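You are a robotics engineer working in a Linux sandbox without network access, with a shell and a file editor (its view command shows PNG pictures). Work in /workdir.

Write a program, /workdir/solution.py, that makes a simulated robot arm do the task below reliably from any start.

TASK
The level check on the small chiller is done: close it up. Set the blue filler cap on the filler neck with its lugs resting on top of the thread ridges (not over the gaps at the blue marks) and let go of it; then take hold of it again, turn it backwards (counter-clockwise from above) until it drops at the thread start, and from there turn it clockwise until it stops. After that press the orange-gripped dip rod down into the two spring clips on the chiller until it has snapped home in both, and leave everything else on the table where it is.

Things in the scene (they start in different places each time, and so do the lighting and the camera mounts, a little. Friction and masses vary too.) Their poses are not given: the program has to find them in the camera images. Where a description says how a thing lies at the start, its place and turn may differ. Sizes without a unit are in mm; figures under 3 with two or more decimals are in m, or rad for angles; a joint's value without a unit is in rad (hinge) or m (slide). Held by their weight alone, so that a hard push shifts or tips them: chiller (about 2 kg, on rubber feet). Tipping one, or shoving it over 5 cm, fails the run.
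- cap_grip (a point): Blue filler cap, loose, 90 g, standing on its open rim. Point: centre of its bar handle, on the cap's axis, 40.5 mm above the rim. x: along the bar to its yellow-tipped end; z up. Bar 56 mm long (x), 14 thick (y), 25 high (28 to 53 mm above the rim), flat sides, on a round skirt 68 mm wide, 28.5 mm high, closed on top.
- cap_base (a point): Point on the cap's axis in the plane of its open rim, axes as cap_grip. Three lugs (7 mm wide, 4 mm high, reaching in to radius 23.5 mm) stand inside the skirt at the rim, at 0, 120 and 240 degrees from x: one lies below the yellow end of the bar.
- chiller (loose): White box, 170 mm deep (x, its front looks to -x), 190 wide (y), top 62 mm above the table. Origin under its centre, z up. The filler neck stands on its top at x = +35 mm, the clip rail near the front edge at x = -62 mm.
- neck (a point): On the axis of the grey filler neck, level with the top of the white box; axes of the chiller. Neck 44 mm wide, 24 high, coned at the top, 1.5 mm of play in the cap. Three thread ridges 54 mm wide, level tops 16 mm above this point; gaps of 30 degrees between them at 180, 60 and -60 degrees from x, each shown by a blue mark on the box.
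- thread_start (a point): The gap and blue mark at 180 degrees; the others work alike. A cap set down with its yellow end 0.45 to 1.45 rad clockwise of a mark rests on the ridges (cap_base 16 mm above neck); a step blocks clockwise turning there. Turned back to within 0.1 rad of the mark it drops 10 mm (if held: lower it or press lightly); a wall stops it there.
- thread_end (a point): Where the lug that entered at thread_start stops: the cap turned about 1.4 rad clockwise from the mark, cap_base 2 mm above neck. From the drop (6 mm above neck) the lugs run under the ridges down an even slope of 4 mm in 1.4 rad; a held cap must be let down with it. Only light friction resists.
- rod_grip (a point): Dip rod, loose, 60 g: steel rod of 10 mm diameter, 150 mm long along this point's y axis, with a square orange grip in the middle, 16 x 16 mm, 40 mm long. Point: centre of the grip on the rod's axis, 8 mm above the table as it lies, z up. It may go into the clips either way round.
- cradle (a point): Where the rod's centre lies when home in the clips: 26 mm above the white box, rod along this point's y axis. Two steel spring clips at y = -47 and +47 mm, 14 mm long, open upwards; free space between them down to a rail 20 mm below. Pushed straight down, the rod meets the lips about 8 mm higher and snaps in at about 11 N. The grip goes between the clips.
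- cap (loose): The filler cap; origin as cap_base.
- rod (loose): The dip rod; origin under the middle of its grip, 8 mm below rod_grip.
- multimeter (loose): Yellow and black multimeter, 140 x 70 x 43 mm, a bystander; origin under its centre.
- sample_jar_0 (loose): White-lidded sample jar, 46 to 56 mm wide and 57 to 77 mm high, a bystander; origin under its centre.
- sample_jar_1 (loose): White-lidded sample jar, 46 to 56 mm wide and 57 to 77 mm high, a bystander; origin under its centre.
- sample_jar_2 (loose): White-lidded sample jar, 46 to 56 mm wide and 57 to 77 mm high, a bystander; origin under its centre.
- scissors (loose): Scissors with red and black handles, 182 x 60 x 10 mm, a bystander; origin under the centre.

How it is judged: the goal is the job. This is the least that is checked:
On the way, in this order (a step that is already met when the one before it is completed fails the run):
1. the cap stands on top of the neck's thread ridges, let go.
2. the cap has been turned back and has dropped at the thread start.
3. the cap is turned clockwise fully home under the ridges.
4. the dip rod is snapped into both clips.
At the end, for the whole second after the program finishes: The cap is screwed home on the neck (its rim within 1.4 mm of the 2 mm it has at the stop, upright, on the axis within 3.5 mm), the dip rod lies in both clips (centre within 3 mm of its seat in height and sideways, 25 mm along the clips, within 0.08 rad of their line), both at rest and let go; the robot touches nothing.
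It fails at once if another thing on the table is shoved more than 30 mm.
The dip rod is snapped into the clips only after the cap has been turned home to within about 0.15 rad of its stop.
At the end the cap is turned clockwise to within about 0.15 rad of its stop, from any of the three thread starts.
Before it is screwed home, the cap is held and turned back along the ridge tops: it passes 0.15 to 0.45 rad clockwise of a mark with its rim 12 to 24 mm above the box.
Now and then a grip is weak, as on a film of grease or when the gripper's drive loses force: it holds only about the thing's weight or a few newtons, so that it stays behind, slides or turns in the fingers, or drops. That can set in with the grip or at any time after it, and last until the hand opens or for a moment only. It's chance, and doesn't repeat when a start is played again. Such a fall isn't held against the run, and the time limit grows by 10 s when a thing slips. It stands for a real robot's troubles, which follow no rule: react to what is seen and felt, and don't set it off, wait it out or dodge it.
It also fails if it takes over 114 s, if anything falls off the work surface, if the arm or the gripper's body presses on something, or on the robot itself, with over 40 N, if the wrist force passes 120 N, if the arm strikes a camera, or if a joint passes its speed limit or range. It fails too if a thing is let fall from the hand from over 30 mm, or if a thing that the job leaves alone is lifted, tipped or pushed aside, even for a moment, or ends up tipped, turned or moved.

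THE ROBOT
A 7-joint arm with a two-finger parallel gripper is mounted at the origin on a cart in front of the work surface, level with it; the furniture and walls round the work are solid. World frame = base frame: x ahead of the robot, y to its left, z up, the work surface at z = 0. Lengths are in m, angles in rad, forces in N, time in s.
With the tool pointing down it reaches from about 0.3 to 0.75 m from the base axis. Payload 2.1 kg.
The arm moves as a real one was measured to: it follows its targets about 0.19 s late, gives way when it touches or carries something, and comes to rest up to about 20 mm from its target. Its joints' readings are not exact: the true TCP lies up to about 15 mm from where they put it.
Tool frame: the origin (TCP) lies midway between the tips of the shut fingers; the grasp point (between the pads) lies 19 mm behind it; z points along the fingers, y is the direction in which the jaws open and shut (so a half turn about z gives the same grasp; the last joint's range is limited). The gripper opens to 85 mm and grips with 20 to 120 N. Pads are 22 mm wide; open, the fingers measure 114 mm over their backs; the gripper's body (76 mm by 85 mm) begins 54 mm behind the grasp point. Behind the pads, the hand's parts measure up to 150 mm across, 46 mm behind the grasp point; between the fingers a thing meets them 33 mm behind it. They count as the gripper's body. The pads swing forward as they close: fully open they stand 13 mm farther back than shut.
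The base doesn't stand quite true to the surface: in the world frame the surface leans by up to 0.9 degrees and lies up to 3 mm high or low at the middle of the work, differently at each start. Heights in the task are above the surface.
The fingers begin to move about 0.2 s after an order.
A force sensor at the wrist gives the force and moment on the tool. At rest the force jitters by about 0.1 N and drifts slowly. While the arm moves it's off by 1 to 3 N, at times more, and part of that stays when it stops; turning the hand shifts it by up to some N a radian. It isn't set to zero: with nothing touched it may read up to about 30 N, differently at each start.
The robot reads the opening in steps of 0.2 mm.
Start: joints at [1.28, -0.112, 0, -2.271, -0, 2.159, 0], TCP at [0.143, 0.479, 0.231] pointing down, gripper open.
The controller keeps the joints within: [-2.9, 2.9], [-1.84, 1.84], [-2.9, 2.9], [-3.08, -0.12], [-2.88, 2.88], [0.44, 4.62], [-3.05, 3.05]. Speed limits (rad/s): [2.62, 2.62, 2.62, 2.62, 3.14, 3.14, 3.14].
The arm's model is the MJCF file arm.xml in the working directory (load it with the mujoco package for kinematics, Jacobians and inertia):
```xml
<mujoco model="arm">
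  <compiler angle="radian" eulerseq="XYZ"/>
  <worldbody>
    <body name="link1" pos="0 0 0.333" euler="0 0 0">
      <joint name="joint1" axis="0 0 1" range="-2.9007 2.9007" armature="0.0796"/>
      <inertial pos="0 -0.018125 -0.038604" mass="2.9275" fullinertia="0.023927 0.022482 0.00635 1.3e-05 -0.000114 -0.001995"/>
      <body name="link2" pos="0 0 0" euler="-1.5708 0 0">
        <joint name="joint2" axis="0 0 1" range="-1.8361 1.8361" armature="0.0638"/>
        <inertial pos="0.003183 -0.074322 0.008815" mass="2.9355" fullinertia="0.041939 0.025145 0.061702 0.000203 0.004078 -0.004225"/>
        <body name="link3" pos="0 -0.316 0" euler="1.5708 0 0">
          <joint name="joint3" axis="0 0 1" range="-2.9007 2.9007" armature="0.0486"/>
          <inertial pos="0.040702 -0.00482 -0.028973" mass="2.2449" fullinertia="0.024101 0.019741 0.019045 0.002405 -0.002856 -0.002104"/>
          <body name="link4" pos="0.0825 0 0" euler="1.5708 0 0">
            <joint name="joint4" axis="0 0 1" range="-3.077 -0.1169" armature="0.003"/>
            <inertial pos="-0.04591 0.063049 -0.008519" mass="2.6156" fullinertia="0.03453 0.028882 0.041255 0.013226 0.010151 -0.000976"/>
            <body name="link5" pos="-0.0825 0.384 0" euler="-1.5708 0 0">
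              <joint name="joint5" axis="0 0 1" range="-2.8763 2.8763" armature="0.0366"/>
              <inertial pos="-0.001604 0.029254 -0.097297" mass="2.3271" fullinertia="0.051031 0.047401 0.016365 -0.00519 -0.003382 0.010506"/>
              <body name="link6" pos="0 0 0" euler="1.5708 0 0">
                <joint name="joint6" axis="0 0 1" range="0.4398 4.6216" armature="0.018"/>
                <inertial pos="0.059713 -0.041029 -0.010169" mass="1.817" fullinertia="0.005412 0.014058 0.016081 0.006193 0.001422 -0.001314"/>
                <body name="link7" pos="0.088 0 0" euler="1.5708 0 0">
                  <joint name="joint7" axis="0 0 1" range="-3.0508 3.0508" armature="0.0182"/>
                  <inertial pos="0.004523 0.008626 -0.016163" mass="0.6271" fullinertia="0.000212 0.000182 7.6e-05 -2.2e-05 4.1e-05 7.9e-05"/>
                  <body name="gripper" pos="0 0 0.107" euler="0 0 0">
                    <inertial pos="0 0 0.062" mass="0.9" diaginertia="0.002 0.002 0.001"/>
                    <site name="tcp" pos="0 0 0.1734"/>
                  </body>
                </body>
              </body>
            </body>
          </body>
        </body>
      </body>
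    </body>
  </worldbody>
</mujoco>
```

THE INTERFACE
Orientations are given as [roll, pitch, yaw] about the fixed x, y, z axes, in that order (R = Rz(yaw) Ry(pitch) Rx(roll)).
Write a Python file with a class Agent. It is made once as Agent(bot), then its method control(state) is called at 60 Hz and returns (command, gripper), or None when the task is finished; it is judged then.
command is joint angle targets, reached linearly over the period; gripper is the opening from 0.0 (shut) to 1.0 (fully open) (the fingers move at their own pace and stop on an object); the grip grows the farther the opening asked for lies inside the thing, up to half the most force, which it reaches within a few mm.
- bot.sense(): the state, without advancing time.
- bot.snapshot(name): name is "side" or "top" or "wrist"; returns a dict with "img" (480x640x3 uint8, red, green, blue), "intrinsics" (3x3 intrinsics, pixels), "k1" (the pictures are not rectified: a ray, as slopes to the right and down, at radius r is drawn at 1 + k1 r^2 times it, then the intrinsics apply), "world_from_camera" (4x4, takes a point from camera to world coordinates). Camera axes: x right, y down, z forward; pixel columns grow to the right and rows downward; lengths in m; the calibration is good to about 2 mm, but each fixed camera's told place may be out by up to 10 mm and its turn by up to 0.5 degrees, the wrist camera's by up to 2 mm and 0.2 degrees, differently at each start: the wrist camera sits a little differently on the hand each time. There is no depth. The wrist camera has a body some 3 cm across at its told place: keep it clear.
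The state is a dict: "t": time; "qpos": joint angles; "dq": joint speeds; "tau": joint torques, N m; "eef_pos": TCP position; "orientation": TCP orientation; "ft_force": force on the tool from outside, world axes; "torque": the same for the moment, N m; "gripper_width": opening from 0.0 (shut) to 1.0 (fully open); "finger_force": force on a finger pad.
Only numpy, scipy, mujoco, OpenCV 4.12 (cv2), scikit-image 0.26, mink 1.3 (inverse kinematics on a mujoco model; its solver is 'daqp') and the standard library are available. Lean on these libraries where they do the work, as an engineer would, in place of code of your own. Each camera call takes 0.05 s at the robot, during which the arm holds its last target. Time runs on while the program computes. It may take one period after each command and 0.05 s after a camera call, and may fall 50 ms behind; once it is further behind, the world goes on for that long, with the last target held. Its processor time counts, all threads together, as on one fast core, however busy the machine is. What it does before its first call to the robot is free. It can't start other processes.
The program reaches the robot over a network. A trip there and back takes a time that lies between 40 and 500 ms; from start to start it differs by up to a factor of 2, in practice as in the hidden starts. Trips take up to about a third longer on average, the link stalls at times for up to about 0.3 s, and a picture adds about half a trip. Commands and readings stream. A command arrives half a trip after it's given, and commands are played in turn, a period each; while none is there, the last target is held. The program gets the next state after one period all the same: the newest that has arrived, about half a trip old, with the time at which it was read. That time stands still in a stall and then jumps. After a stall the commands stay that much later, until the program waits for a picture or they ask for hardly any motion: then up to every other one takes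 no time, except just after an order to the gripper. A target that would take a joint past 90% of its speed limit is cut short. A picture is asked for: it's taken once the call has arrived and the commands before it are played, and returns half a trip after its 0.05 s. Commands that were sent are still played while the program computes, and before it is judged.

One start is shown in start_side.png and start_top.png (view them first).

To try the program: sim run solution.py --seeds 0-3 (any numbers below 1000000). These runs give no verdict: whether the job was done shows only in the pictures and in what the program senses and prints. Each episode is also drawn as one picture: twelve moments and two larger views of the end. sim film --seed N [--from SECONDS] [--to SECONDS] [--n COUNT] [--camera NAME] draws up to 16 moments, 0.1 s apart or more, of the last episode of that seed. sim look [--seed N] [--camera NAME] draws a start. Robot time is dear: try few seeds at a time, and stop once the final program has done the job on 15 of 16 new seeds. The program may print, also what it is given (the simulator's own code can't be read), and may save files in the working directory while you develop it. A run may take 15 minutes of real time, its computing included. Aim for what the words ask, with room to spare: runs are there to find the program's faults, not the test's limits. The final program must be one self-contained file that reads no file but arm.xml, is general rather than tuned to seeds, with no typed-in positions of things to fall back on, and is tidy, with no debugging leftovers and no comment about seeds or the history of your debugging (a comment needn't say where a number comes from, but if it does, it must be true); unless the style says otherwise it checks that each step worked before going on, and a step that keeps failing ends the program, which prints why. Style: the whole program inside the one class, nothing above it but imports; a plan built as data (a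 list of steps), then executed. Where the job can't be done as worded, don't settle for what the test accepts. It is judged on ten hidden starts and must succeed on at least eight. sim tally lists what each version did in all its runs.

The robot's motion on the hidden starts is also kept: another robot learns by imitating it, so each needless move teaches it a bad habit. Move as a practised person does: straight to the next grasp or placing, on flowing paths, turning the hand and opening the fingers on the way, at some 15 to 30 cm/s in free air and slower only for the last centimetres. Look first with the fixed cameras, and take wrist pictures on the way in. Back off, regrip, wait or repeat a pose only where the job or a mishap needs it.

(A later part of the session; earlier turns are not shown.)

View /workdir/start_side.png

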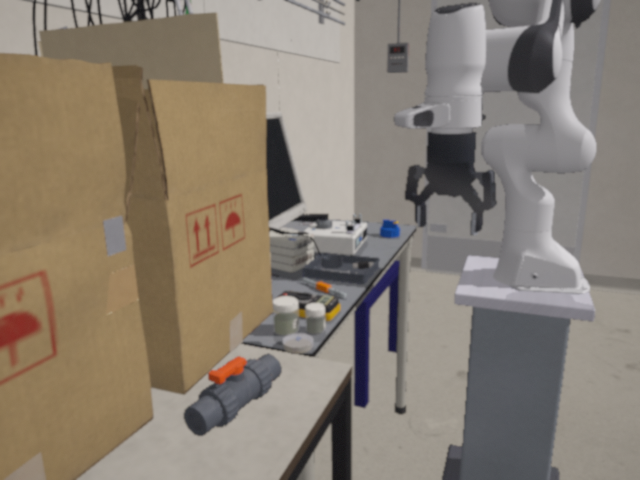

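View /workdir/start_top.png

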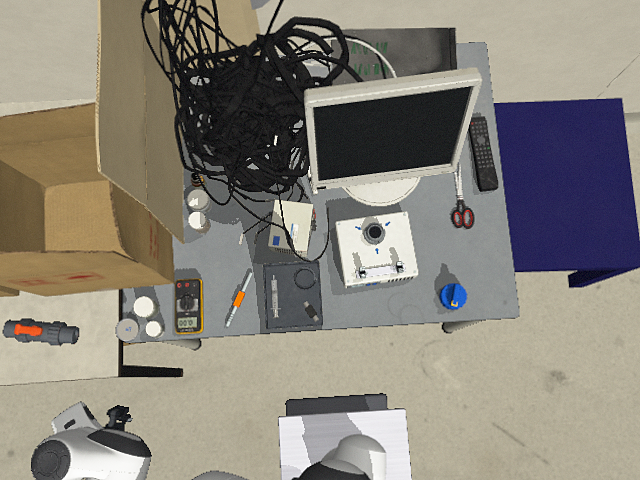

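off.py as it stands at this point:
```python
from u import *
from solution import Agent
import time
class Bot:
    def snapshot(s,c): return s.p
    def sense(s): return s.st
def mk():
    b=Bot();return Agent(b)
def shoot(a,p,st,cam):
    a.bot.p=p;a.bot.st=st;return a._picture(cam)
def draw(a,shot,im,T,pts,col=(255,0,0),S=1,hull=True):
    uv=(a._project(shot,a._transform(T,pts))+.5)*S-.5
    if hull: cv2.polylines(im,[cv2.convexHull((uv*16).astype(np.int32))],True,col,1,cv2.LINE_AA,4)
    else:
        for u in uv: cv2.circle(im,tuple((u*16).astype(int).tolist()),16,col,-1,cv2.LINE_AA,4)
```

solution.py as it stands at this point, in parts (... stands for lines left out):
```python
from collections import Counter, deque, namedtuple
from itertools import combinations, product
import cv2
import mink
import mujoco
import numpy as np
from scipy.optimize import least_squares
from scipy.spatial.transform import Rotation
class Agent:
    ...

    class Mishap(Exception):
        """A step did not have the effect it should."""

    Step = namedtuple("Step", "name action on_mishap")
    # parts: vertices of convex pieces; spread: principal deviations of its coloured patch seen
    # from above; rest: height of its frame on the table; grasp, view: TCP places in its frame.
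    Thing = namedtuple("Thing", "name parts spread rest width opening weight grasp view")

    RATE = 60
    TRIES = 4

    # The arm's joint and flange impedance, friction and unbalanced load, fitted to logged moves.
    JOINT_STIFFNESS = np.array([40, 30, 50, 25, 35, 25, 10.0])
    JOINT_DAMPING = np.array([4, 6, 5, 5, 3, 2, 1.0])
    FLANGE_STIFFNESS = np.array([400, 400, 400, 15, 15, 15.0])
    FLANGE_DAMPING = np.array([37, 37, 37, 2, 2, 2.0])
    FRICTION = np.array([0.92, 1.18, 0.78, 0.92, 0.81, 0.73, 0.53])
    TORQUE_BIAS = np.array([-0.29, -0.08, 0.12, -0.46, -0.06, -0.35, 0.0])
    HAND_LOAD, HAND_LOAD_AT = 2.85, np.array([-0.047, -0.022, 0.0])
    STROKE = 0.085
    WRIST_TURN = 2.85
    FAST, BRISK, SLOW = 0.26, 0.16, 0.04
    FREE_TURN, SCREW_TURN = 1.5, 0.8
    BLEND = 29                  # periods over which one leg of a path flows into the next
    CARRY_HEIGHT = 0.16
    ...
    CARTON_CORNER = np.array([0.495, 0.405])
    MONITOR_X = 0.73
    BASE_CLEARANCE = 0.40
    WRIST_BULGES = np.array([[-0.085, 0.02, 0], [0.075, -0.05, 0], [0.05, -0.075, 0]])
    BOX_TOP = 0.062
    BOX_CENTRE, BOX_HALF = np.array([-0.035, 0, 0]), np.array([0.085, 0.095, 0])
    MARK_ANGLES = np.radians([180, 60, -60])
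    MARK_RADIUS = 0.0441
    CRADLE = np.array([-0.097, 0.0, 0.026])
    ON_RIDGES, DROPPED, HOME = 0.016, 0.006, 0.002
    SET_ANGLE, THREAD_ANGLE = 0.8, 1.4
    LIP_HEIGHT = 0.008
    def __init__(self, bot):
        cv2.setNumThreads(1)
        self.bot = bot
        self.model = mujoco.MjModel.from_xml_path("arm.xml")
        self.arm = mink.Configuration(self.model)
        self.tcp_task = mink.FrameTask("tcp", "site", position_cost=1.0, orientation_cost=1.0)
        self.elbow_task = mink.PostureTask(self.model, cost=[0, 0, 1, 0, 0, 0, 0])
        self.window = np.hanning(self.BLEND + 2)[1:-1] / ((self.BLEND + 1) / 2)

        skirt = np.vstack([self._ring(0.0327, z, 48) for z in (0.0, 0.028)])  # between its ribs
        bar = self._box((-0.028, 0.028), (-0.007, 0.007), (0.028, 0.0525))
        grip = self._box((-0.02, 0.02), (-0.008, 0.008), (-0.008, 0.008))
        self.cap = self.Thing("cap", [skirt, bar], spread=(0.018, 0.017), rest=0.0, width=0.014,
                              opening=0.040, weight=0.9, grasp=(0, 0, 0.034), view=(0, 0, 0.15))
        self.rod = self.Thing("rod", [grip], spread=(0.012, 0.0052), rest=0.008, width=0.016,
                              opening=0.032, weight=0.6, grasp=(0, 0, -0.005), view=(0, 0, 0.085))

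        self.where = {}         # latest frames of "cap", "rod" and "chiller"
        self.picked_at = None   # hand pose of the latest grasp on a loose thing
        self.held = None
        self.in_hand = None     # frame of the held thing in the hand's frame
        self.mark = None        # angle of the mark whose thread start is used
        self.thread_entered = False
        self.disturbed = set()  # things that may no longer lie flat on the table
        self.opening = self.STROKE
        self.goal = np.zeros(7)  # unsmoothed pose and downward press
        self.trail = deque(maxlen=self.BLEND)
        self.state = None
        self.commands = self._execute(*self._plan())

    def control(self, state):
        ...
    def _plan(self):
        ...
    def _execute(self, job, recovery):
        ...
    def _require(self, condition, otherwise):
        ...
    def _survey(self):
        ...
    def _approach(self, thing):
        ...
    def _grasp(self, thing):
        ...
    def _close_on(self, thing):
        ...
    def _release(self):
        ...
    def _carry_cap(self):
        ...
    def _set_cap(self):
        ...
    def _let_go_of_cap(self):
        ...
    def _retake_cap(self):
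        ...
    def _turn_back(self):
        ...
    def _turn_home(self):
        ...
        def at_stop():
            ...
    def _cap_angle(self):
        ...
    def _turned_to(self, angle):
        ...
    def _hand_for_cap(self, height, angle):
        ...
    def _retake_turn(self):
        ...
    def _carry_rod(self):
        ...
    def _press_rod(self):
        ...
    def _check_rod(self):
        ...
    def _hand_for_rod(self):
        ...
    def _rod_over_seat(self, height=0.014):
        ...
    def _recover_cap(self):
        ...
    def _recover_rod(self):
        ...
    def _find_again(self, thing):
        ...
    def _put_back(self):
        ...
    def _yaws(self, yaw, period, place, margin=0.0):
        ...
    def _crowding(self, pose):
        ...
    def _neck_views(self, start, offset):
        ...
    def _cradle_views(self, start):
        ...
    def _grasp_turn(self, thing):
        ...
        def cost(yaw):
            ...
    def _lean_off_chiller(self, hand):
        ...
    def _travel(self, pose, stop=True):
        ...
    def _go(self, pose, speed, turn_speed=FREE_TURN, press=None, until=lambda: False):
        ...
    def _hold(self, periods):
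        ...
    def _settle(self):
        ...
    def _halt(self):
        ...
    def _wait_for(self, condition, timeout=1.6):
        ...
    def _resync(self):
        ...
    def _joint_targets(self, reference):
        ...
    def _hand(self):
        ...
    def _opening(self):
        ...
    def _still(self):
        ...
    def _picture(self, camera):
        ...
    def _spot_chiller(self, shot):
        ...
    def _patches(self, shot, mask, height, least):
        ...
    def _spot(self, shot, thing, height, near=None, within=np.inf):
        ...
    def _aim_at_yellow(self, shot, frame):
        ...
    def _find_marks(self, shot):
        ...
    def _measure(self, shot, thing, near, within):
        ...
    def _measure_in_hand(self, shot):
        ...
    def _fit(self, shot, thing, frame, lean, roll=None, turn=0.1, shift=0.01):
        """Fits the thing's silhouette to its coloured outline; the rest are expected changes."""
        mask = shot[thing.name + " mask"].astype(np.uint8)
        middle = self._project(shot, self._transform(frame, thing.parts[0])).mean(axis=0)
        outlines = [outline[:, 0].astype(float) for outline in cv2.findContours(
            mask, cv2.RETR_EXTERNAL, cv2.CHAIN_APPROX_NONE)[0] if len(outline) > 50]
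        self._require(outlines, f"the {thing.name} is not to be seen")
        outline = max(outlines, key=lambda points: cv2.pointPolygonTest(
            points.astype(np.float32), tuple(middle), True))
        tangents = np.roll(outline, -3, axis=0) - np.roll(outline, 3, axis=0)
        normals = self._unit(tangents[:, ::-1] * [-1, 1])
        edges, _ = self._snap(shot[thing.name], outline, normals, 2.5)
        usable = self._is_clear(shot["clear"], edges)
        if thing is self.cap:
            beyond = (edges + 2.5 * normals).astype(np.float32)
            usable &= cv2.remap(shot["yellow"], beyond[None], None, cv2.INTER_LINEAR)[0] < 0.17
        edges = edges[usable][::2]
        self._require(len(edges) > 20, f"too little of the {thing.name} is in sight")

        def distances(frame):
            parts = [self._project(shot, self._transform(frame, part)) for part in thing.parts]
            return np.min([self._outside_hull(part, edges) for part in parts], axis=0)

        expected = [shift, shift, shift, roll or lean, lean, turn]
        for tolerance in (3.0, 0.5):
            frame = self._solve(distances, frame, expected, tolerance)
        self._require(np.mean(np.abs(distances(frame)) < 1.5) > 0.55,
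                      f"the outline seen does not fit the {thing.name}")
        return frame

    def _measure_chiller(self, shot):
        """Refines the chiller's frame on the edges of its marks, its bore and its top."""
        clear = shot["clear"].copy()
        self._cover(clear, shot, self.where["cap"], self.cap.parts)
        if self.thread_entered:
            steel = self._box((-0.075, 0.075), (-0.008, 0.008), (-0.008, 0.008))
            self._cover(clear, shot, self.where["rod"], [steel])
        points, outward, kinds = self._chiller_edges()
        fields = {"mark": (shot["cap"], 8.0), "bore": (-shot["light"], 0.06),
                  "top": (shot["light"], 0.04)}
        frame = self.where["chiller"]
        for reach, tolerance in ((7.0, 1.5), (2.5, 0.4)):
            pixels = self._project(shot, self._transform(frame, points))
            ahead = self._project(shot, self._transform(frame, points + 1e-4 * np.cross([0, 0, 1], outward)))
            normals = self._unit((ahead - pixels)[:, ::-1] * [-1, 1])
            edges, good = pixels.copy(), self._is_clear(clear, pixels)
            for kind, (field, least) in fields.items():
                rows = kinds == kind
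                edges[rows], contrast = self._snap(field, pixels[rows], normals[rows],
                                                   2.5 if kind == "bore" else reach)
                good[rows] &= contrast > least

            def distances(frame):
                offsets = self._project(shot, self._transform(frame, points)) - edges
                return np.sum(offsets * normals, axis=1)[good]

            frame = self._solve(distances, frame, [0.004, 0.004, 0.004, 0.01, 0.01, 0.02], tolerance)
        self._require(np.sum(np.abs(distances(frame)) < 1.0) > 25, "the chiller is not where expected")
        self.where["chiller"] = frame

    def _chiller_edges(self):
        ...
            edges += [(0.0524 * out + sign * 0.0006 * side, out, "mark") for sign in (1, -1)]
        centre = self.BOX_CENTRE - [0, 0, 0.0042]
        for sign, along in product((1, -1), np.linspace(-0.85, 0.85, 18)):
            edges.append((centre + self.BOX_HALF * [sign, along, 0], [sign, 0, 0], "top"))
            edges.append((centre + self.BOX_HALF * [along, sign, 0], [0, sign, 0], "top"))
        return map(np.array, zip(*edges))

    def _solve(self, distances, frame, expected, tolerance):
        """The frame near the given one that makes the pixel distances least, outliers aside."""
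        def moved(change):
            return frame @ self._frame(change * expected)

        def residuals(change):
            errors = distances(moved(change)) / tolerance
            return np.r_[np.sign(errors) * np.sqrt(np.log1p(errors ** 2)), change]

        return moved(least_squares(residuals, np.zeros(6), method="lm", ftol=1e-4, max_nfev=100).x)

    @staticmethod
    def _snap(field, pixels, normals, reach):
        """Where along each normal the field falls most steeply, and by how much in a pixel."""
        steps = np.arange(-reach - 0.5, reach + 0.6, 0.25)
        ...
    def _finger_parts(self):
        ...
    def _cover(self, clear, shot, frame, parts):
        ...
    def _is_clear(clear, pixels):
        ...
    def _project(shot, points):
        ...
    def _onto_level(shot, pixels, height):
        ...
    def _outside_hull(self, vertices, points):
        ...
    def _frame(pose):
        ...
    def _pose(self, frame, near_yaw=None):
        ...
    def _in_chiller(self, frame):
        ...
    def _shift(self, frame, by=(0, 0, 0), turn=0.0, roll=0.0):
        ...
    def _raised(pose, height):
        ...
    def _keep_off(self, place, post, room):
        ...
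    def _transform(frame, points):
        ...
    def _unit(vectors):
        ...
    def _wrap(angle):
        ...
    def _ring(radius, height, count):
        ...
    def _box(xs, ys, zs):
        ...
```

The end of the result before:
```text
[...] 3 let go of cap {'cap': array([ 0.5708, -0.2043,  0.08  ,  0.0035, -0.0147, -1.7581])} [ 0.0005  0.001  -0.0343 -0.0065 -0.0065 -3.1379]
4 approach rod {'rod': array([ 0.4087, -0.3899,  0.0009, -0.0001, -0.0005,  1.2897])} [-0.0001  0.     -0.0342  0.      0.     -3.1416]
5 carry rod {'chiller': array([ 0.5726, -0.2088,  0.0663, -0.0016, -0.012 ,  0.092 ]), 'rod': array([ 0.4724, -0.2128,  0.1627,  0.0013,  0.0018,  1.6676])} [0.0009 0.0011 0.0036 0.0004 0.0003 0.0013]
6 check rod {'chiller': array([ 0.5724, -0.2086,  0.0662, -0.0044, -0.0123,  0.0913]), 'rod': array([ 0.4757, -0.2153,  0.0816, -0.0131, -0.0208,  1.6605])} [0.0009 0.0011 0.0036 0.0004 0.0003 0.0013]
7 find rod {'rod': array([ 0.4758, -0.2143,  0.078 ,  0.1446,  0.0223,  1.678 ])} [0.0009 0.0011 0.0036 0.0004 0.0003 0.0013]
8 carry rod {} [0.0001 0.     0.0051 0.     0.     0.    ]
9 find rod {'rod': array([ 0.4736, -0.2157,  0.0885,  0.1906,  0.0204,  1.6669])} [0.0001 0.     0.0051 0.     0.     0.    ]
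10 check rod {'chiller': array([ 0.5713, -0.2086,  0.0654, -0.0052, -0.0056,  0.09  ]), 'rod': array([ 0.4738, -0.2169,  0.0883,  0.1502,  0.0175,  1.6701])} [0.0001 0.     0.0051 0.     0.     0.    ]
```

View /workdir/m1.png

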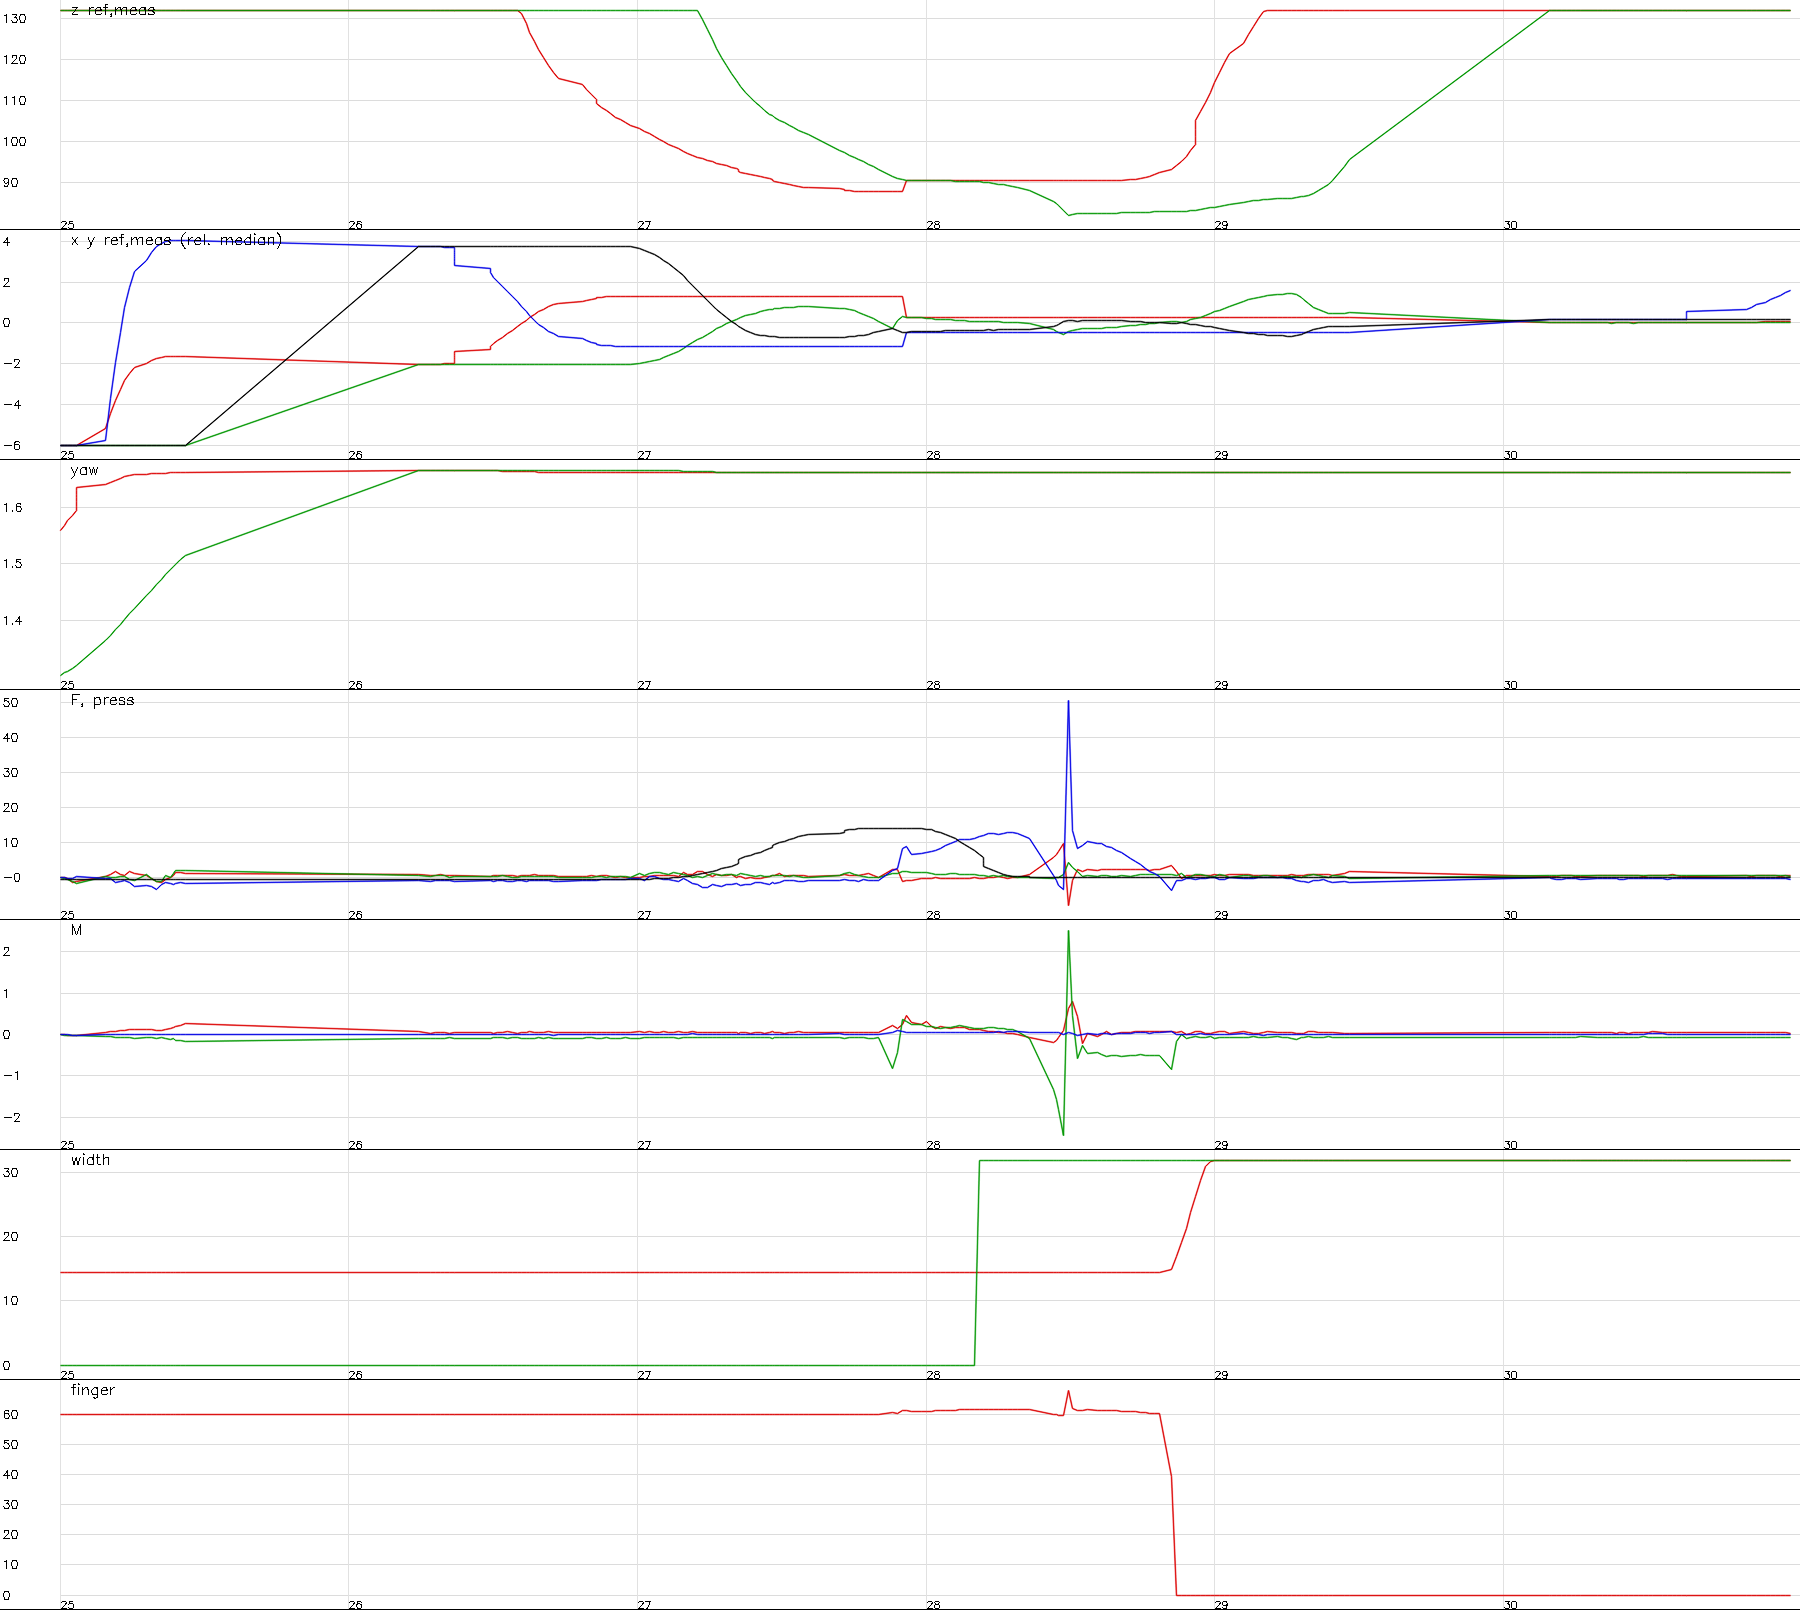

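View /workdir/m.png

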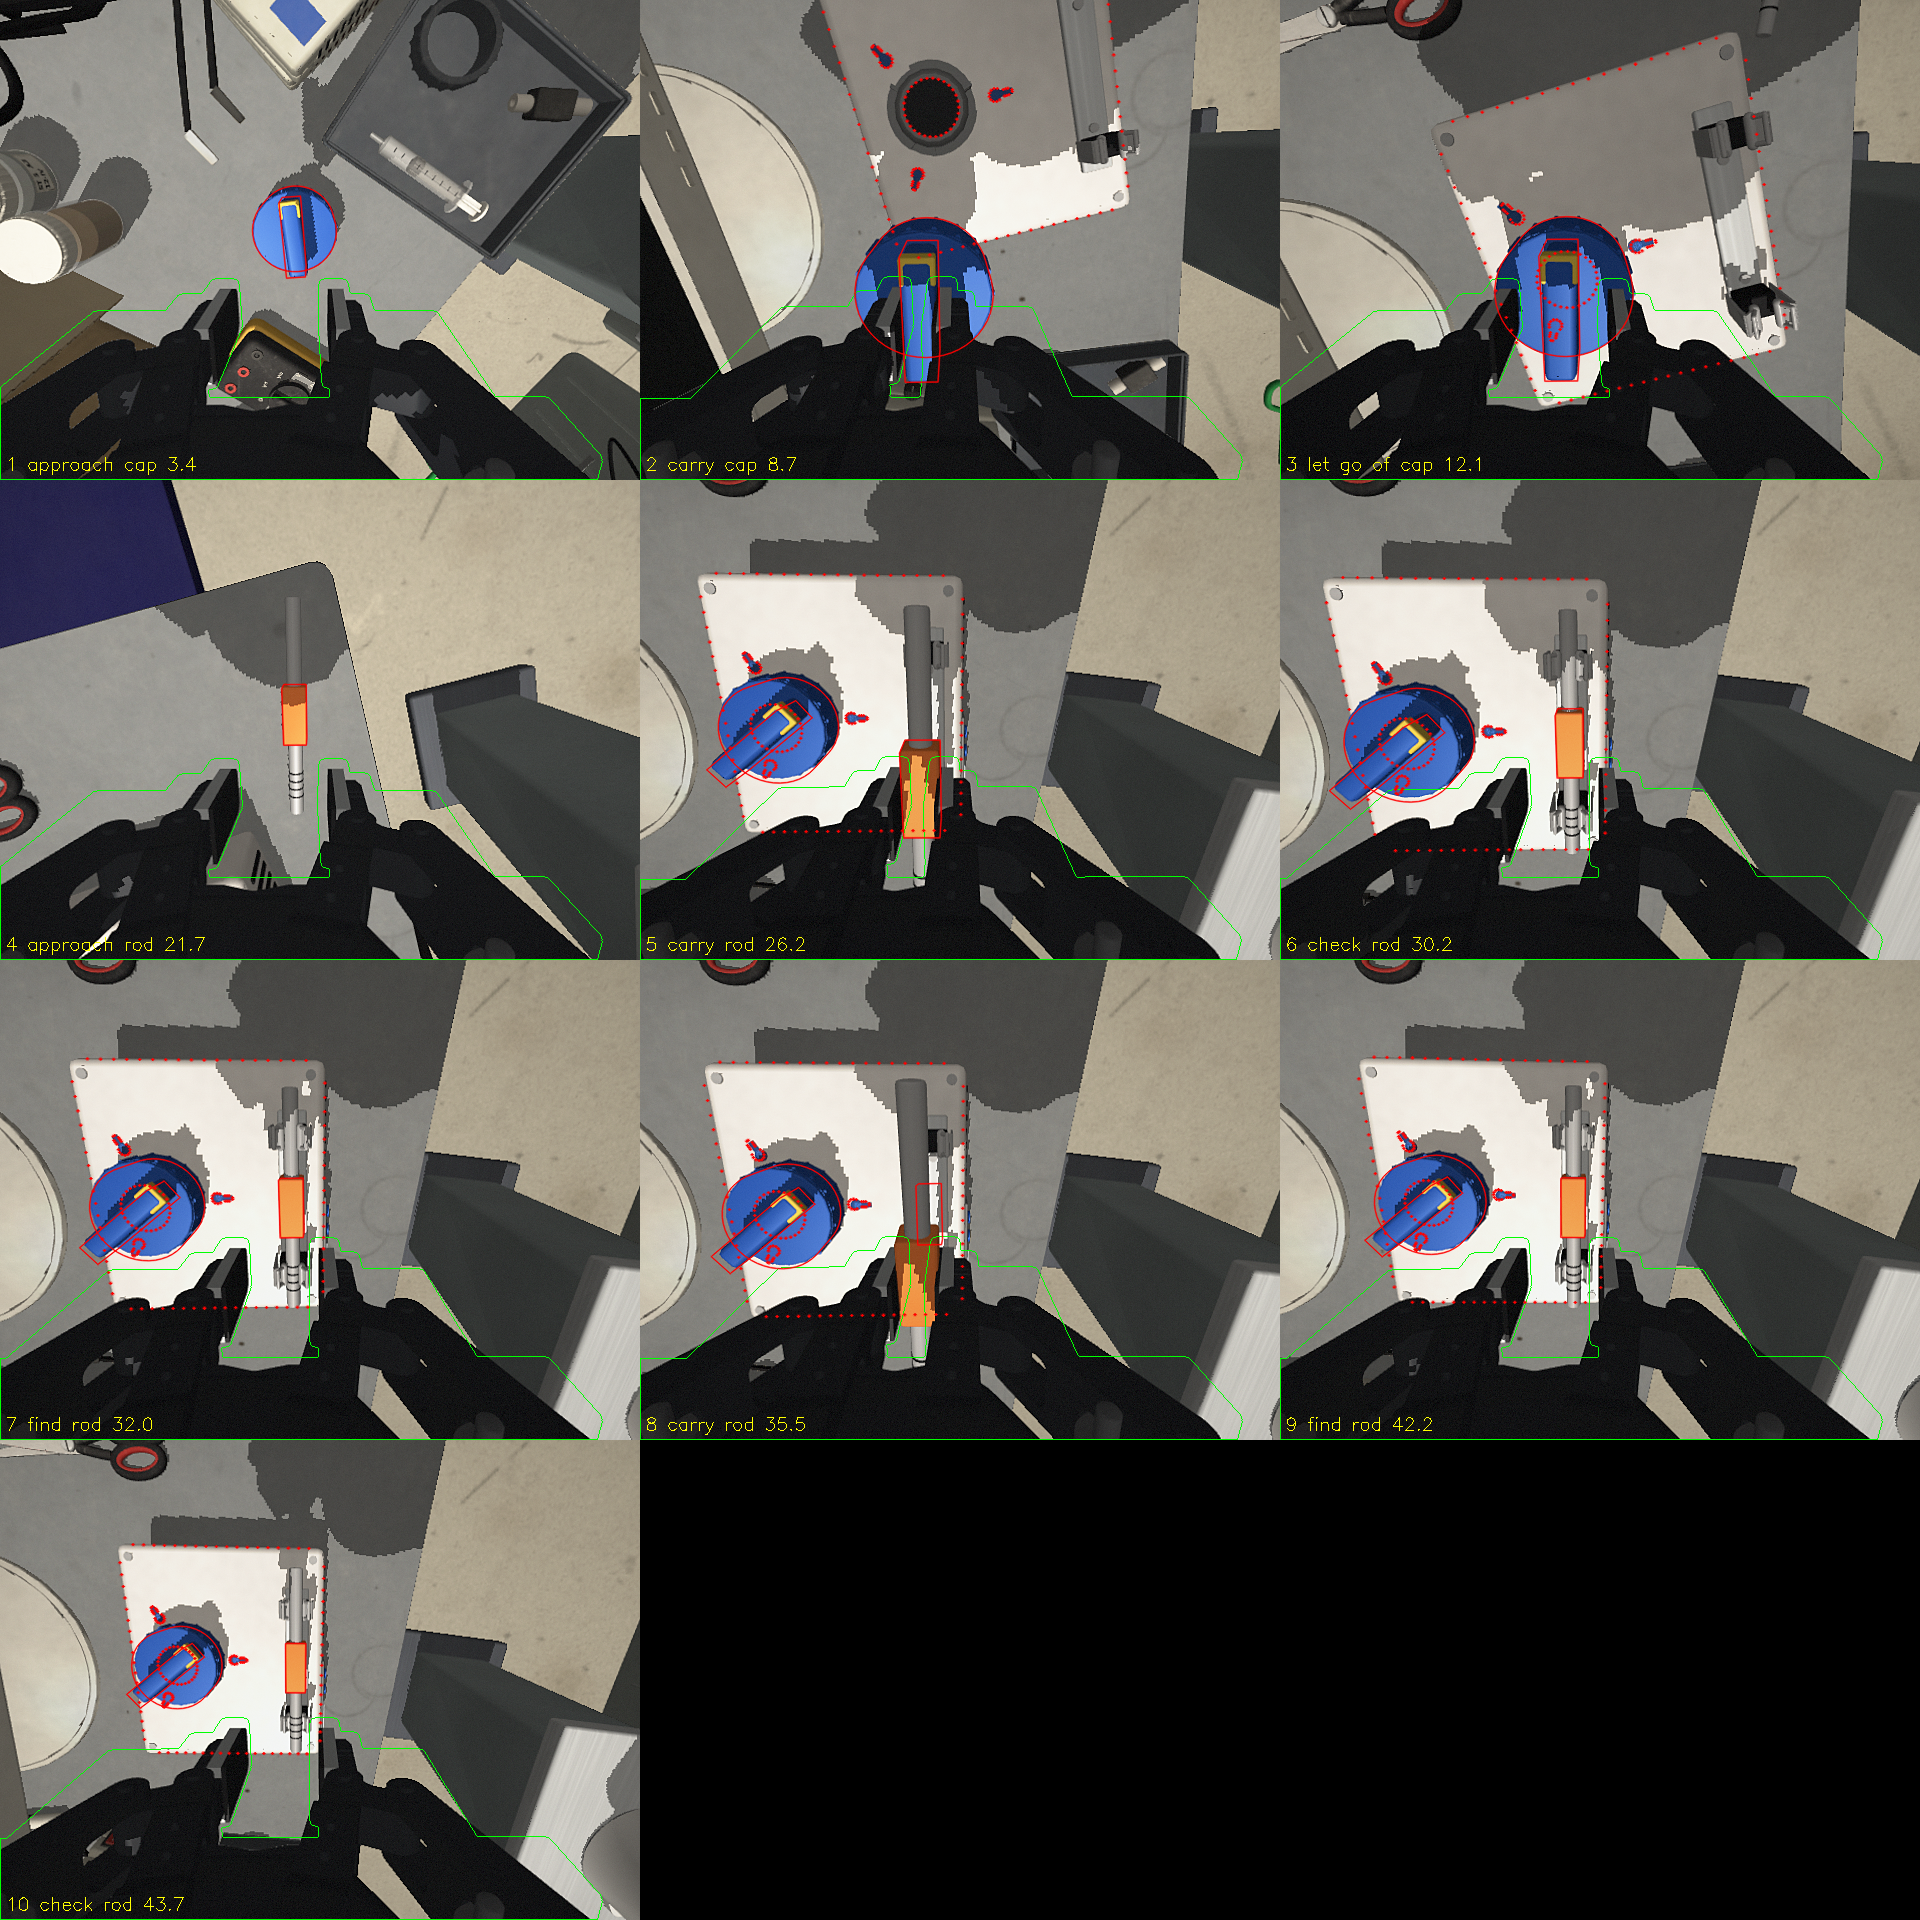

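```bash
cd /workdir; cat > t6.py <<'E'
from off import *
from scipy.optimize import least_squares
def rbox(a,h,r):
    w=np.array([[np.cos(e)*np.cos(z),np.cos(e)*np.sin(z),np.sin(e)] for e in np.radians([0,22.5,45,67.5,90]) for z in np.radians([0,45,90])])
    return np.vstack([(np.array(h)-r+r*w)*sg for sg in a._box((-1,1),(-1,1),(-1,1))])
D={k:pickle.load(open('d/r_%s.pkl'%k,'rb')) for k in('14065ba5','fa8e04b8','fb3f5ea5')}
for k,(log,pics,ev) in D.items():
    for nm in('grasp rod','press rod'):
        L=[l for l in log if l[4]==nm or nm=='press rod' and l[4]=='check rod'][:190];print(k,nm,'min z',min(l[0]['eef_pos'][2] for l in L),'ref',min(l[3][2] for l in L),'Fmax',max(l[0]['ft_force'][2] for l in L)-L[0][0]['ft_force'][2], 'end z',L[-1][0]['eef_pos'][2])
cases=[('fa8e04b8',6,'home'),('fa8e04b8',7,'home'),('fb3f5ea5',6,'home'),('fa8e04b8',9,'lips'),('fa8e04b8',10,'lips'),('fa8e04b8',4,'table'),('fb3f5ea5',4,'table'),('14065ba5',10,'table'),('14065ba5',17,'table'),('fa8e04b8',5,'hand'),('fb3f5ea5',5,'hand'),('14065ba5',11,'hand')]
for h,r in [((.02,.008,.008),.0),((.02,.008,.008),.002),((.02,.008,.008),.003),((.02,.0078,.0078),.002),((.0198,.0078,.0078),.002),((.0195,.0077,.0077),.0015)]:
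  print(h,r)
  for k,i,w in cases:
    a=mk();p=D[k][1][i];s=shoot(a,p,p['st'],'wrist');rod=a.rod._replace(parts=[rbox(a,h,r)])
    T=a._frame(a._pose(p['after']['rod'])*[1,1,1,0,0,1]);T[2,3]+=.004
    T=a._fit(s,rod,T,lean=.003)
    if w in('home','lips'): o=a._pose(np.linalg.inv(p['after']['chiller'])@T)[:3]-a.CRADLE
    elif w=='table': o=T[:3,3]
    else: o=(np.linalg.inv(a._hand())@T)[:3,3]
    print('   ',w,np.round(o*1e3,1),end='')
  print()
def z(k,i,x,y,w,h,s): return cv2.resize(D[k][1][i]['img'][y:y+h,x:x+w],None,fx=s,fy=s,interpolation=cv2.INTER_CUBIC)
save('m.png',np.hstack([z('fa8e04b8',6,250,110,80,280,5),z('fa8e04b8',9,250,110,80,280,5),z('fb3f5ea5',6,250,110,80,280,5),z('fa8e04b8',4,250,100,80,280,5)]))
E
python t6.py
```

View /workdir/m.png

```text
14065ba5 grasp rod min z 0.005258483583870797 ref -0.00035545396314158427 Fmax 3.6635538044000047 end z 0.04424835962751911
14065ba5 press rod min z 0.08818822157345009 ref 0.08846780868923369 Fmax 14.915547862619748 end z 0.09079300462193127
fa8e04b8 grasp rod min z -0.0005683312131850929 ref -0.004053771570024239 Fmax 16.272165594078285 end z 0.10390626240119148
fa8e04b8 press rod min z 0.08196217246998505 ref 0.08759417124209586 Fmax 51.68755757764741 end z 0.0894457454608091
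fb3f5ea5 grasp rod min z 0.004944212402986512 ref 0.0047994574239728464 Fmax 2.2396163713030215 end z 0.004950325312795111
fb3f5ea5 press rod min z 0.08043914296194765 ref 0.08684869617772605 Fmax 35.1301193186841 end z 0.11768832049663044
(0.02, 0.008, 0.008) 0.0
    home [  0.5   3.7 -12.9]    home [  0.3   2.9 -13. ]    home [-1.1  2.9 -5. ]    lips [-1.8  1.2 -2.3]    lips [-0.3  2.1 -8.7]    table [ 408.7 -389.9    0.9]    table [535.2 287.9   9.8]    table [466.3 246.    9.3]    table [ 609.3 -287.3   -0. ]    hand [0.9 1.2 3.5]    hand [1.8 0.7 3.2]    hand [-2.2 -0.8  4.4]
(0.02, 0.008, 0.008) 0.002
    home [ 0.3  2.5 -8.7]    home [ 0.1  1.6 -8.3]    home [-0.8  4.8  0.5]    lips [-1.8  1.3 -0.4]    lips [-0.6  0.7 -2.9]    table [ 408.4 -390.6    4.7]    table [536.  288.9  15.2]    table [464.8 246.4  14.2]    table [ 608.9 -286.2    5.2]    hand [-1.7  1.4  8.8]    hand [-1.1  0.8  8.8]    hand [-4.8 -0.4  9.8]
(0.02, 0.008, 0.008) 0.003
    home [ 0.2  1.8 -6.4]    home [ 0.   1.1 -6.2]    home [-0.6  5.3  2.6]    lips [-1.9  0.9  1.6]    lips [-0.7 -0.   0.5]    table [ 408.5 -390.3    5. ]    table [536.5 289.6  18.4]    table [464.4 246.5  16. ]    table [ 608.7 -285.6    8.2]    hand [-3.3  1.3 11.9]    hand [-2.7  0.8 11.9]    hand [-6.3 -0.3 12.7]
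(0.02, 0.0078, 0.0078) 0.002
    home [-0.1 -0.1 -3.2]    home [-0.3 -1.2 -1.4]    home [-0.5  6.2  3.8]    lips [-2.2 -2.3  8.2]    lips [-0.7 -0.   0.7]    table [ 407.6 -392.2    9.8]    table [536.8 290.   19.3]    table [463.6 246.7  17.5]    table [ 608.2 -284.6   11.1]    hand [-2.7  1.6 10.4]    hand [-1.8  0.8 10.1]    hand [-5.4 -0.2 10.9]
(0.0198, 0.0078, 0.0078) 0.002
    home [-0.1  0.1 -3.1]    home [-0.3 -1.  -1.4]    home [-0.4  6.3  4.5]    lips [-2.2 -1.8  7.5]    lips [-0.8 -0.4  1.7]    table [ 407.6 -392.1   10.2]    table [536.8 290.   19.7]    table [463.4 246.8  18.5]    table [ 608.4 -284.9   10.6]    hand [-3.   1.6 11.1]    hand [-2.2  1.  11. ]    hand [-5.9 -0.1 11.9]
(0.0195, 0.0077, 0.0077) 0.0015
    home [-0.2 -0.5 -1.5]    home [-0.4 -1.4  0.1]    home [-0.3  6.7  5.5]    lips [-2.3 -2.5  9.5]    lips [-0.9 -1.   4.1]    table [ 407.3 -392.7   12.4]    table [537.  290.2  21. ]    table [462.9 246.9  20. ]    table [ 608.2 -284.3   13.1]    hand [-3.1  1.8 11.5]    hand [-2.4  1.2 11.4]    hand [-6.1  0.  12.4]
```

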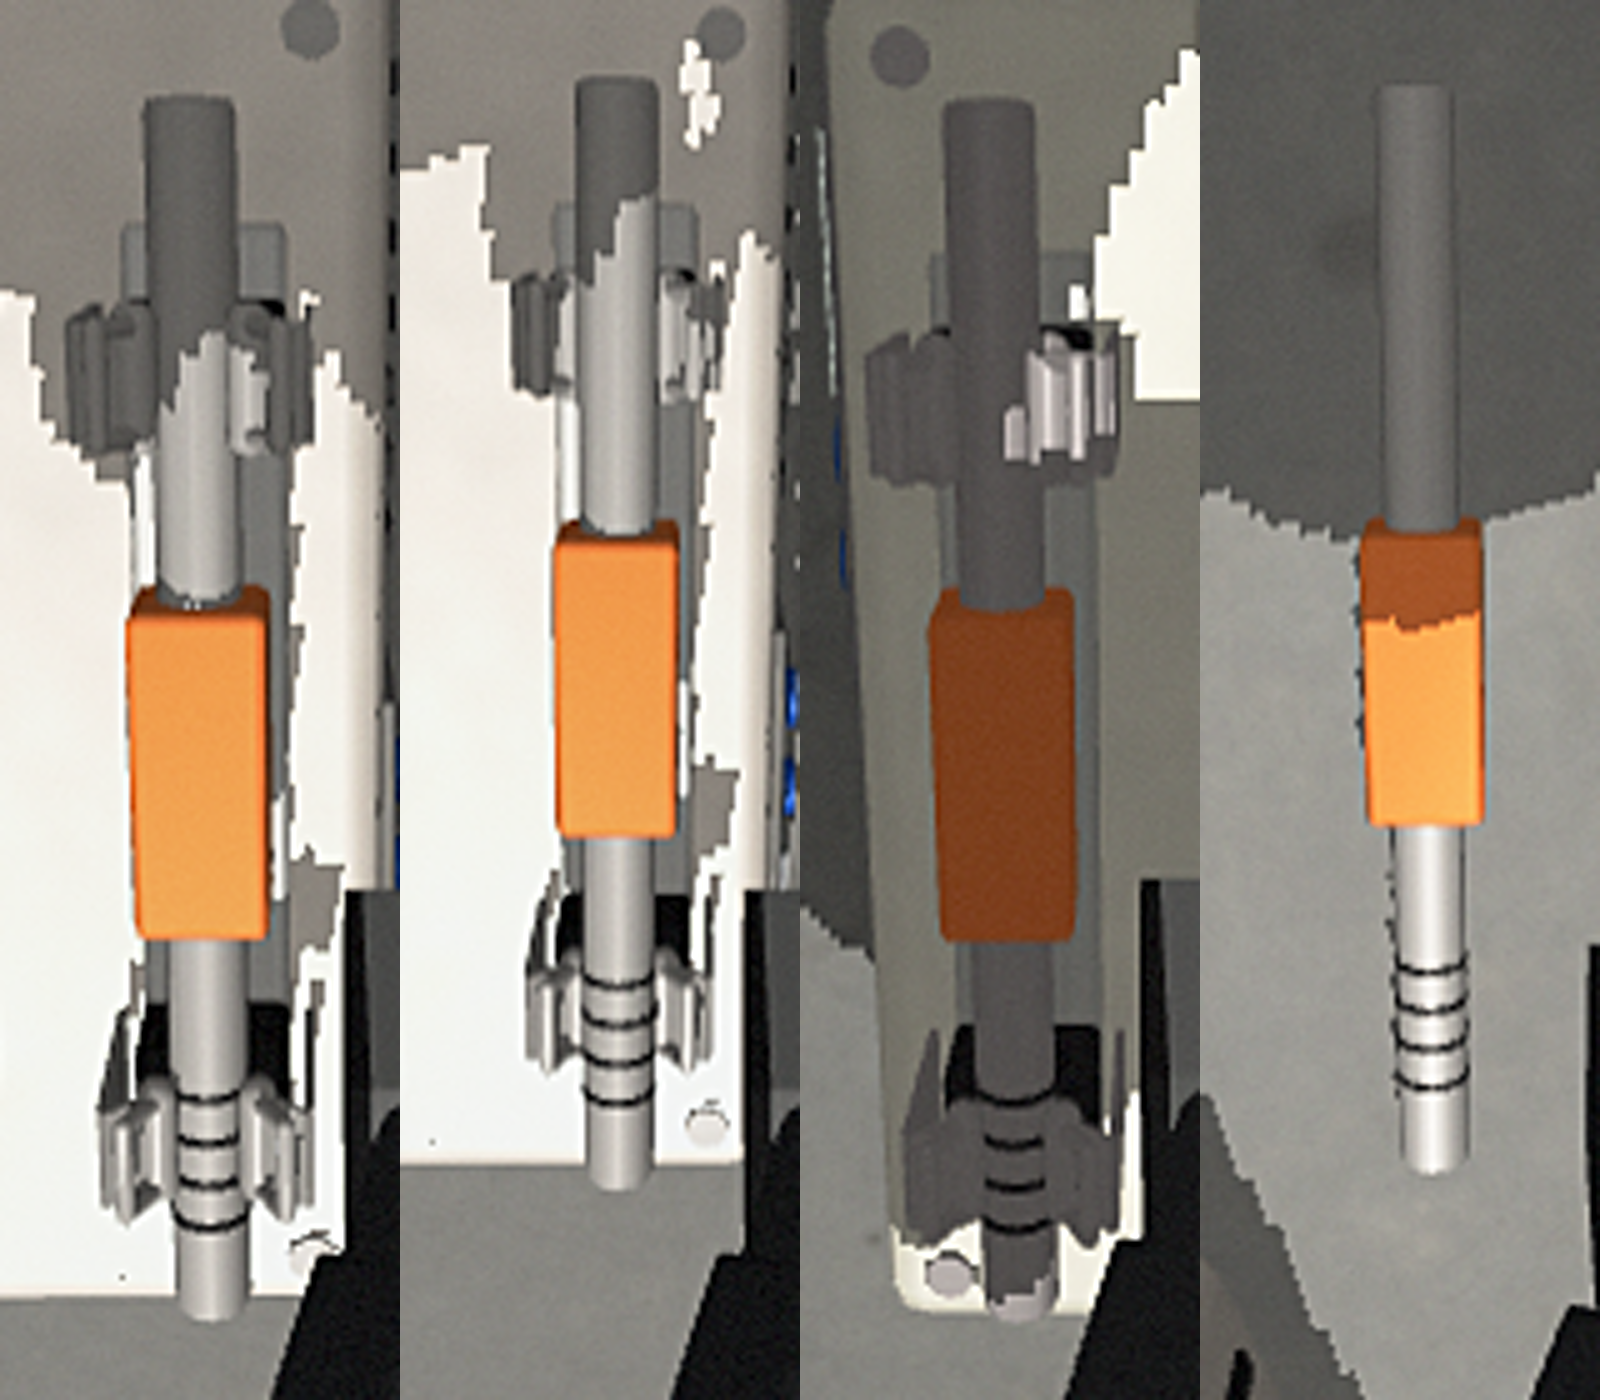

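```bash
cd /workdir; python - <<'E'
s=open('solution.py').read()
def rep(a,b):
    global s
    assert a in s,a
    s=s.replace(a,b)
rep('''            parts = [self._project(shot, self._transform(frame, part)) for part in thing.parts]
            return np.min([self._outside_hull(part, edges) for part in parts], axis=0)
''','''            def outside(part):
                return self._outside_hull(self._project(shot, self._transform(frame, part)), edges)
            return np.max([np.min([outside(part) for part in thing.parts], axis=0)]
                          + [-outside(part) for part in in_front], axis=0)
''')
rep('''        def distances(frame):
            def outside''','''        towards_camera = (np.linalg.inv(frame) @ shot["world_from_camera"])[0, 3]
        in_front = [end for end in self.steel_ends
                    if thing is self.rod and towards_camera / end[0, 0] > 1]

        def distances(frame):
            def outside''')
rep('''frame = self._solve(distances, frame, expected, tolerance)
        self._require(np.mean''','''frame = self._solve(distances, frame, expected, tolerance, thing.swell)
        self._require(np.mean''')
rep('''    def _solve(self, distances, frame, expected, tolerance):
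        """The frame near the given one that makes the pixel distances least, outliers aside."""
        def moved(change):
            return frame @ self._frame(change * expected)

        def residuals(change):
            errors = distances(moved(change)) / tolerance''','''    def _solve(self, distances, frame, expected, tolerance, swell=0.0):
        """The frame near the given one that makes the pixel distances least, outliers aside.

        swell is how many pixels the light may move all edges in or out alike.
        """
        def moved(change):
            return frame @ self._frame(change[:6] * expected)

        def residuals(change):
            errors = (distances(moved(change)) - swell * change[6]) / tolerance''')
rep("np.zeros(6), method","np.zeros(7), method")
rep("name parts spread rest","name parts spread swell rest")
rep("spread=(0.018, 0.017), ","spread=(0.018, 0.017), swell=0.0, ")
rep("spread=(0.012, 0.0052), ","spread=(0.012, 0.0052), swell=0.5, ")
rep('''        grip = self._box((-0.02, 0.02), (-0.008, 0.008), (-0.008, 0.008))
''','''        grip = self._box((-0.02, 0.02), (-0.008, 0.008), (-0.008, 0.008))
        self.steel_ends = [np.vstack([self._ring(0.005, sign * x, 16) for x in (0.02, 0.075)])[:, ::-1]
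                           for sign in (1, -1)]
''')
rep('''            steel = self._box((-0.075, 0.075), (-0.008, 0.008), (-0.008, 0.008))
            self._cover(clear, shot, self.where["rod"], [steel])''','''            self._cover(clear, shot, self.where["rod"], self.rod.parts + self.steel_ends)''')
open('solution.py','w').write(s)
t=open('t6.py').read()
t=t[:t.index("for k,(log")]+t[t.index("cases="):t.index("for h,r in")]+'''
for fld in (0,.5,1):
 for sw,r in [(0,.0015),(.5,0.),(.5,.001),(.5,.0015),(.5,.002)]:
  print(fld,sw,r,end=': ')
  for k,i,w in cases:
    a=mk();p=D[k][1][i];s=shoot(a,p,p['st'],'wrist');rod=a.rod=a.rod._replace(parts=[rbox(a,(.02,.008,.008),r)],swell=sw)
    s['rod']=s['rod']/np.exp(s['light'])**fld
    T=a._frame(a._pose(p['after']['rod'])*[1,1,1,0,0,1]);T[2,3]+=.004
    try: T=a._fit(s,rod,T,lean=.003)
    except a.Mishap: print('  fail',end='');continue
    if w in('home','lips'): o=a._pose(np.linalg.inv(p['after']['chiller'])@T)[:3]-a.CRADLE
    elif w=='table': o=T[:3,3]
    else: o=(np.linalg.inv(a._hand())@T)[:3,3]
    print(' ',w,'%5.1f'%(o[2]*1e3),end='')
  print()
'''
open('t6.py','w').write(t)
E
python t6.py
```

```text
0 0 0.0015:   home  -2.9  home  -4.3  home  -0.5  lips   4.7  lips   3.2  table   6.5  table  13.4  table  13.7  table  10.8  hand   8.0  hand   7.2  hand   8.9
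0 0.5 0.0:   home  -0.1  home  -2.2  home  -4.2  lips   6.0  lips   4.4  table   6.8  table   6.8  table   9.8  table  14.4  hand   6.4  hand   4.4  hand   7.4
0 0.5 0.001:   home   1.9  home  -0.0  home  -2.3  lips   8.5  lips   5.9  table   9.0  table   8.5  table  12.1  table  16.0  hand   7.5  hand   5.9  hand   8.5
0 0.5 0.0015:   home   3.4  home   1.2  home  -0.9  lips   9.8  lips   7.2  table  10.5  table   9.9  table  13.7  table  17.2  hand   8.0  hand   7.1  hand   9.2
0 0.5 0.002:   home   5.0  home   2.5  home   0.8  lips  11.2  lips   8.2  table  12.1  table  12.0  table  15.9  table  19.5  hand   8.6  hand   8.2  hand  10.2
0.5 0 0.0015:   home  -2.7  home  -3.2  home  -1.1  lips   5.4  lips   4.6  table   6.9  table  13.7  table  14.0  table  11.6  hand   7.3  hand   7.1  hand   8.6
0.5 0.5 0.0:   home  -1.8  home  -3.1  home  -4.4  lips   5.3  lips   5.5  table   6.4  table   5.4  table  10.3  table  12.9  hand   6.5  hand   4.4  hand   7.4
0.5 0.5 0.001:   home   0.1  home  -1.2  home  -2.4  lips   7.8  lips   7.2  table   8.4  table   7.6  table  12.4  table  14.7  hand   7.2  hand   6.1  hand   8.5
0.5 0.5 0.0015:   home   1.3  home   0.3  home  -1.2  lips   9.3  lips   8.7  table  10.0  table   9.0  table  14.0  table  16.0  hand   7.4  hand   7.2  hand   9.2
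0.5 0.5 0.002:   home   2.9  home   2.0  home   0.6  lips  10.8  lips  10.3  table  11.5  table  10.3  table  16.3  table  18.3  hand   8.3  hand   8.2  hand  10.1
1 0 0.0015:   home  -2.1  home  -2.8  home  -1.4  lips   5.8  lips   4.5  table   7.2  table  13.6  table  14.1  table  12.5  hand   7.1  hand   6.9  hand   8.4
1 0.5 0.0:   home  -2.4  home  -3.1  home  -4.6  lips   6.1  lips   6.1  table   6.0  table   5.2  table  10.4  table  10.7  hand   6.5  hand   4.2  hand   7.4
1 0.5 0.001:   home  -0.6  home  -1.4  home  -2.7  lips   8.2  lips   7.7  table   7.3  table   7.5  table  12.4  table  12.4  hand   6.6  hand   5.9  hand   8.3
1 0.5 0.0015:   home   0.3  home  -0.0  home  -1.3  lips   9.5  lips   9.0  table   8.8  table   8.9  table  14.0  table  13.7  hand   7.4  hand   7.0  hand   9.1
1 0.5 0.002:   home   2.0  home   1.7  home   0.5  lips  11.0  lips  10.5  table  11.0  table  10.2  table  16.0  table  15.5  hand   8.3  hand   8.0  hand  10.1
```

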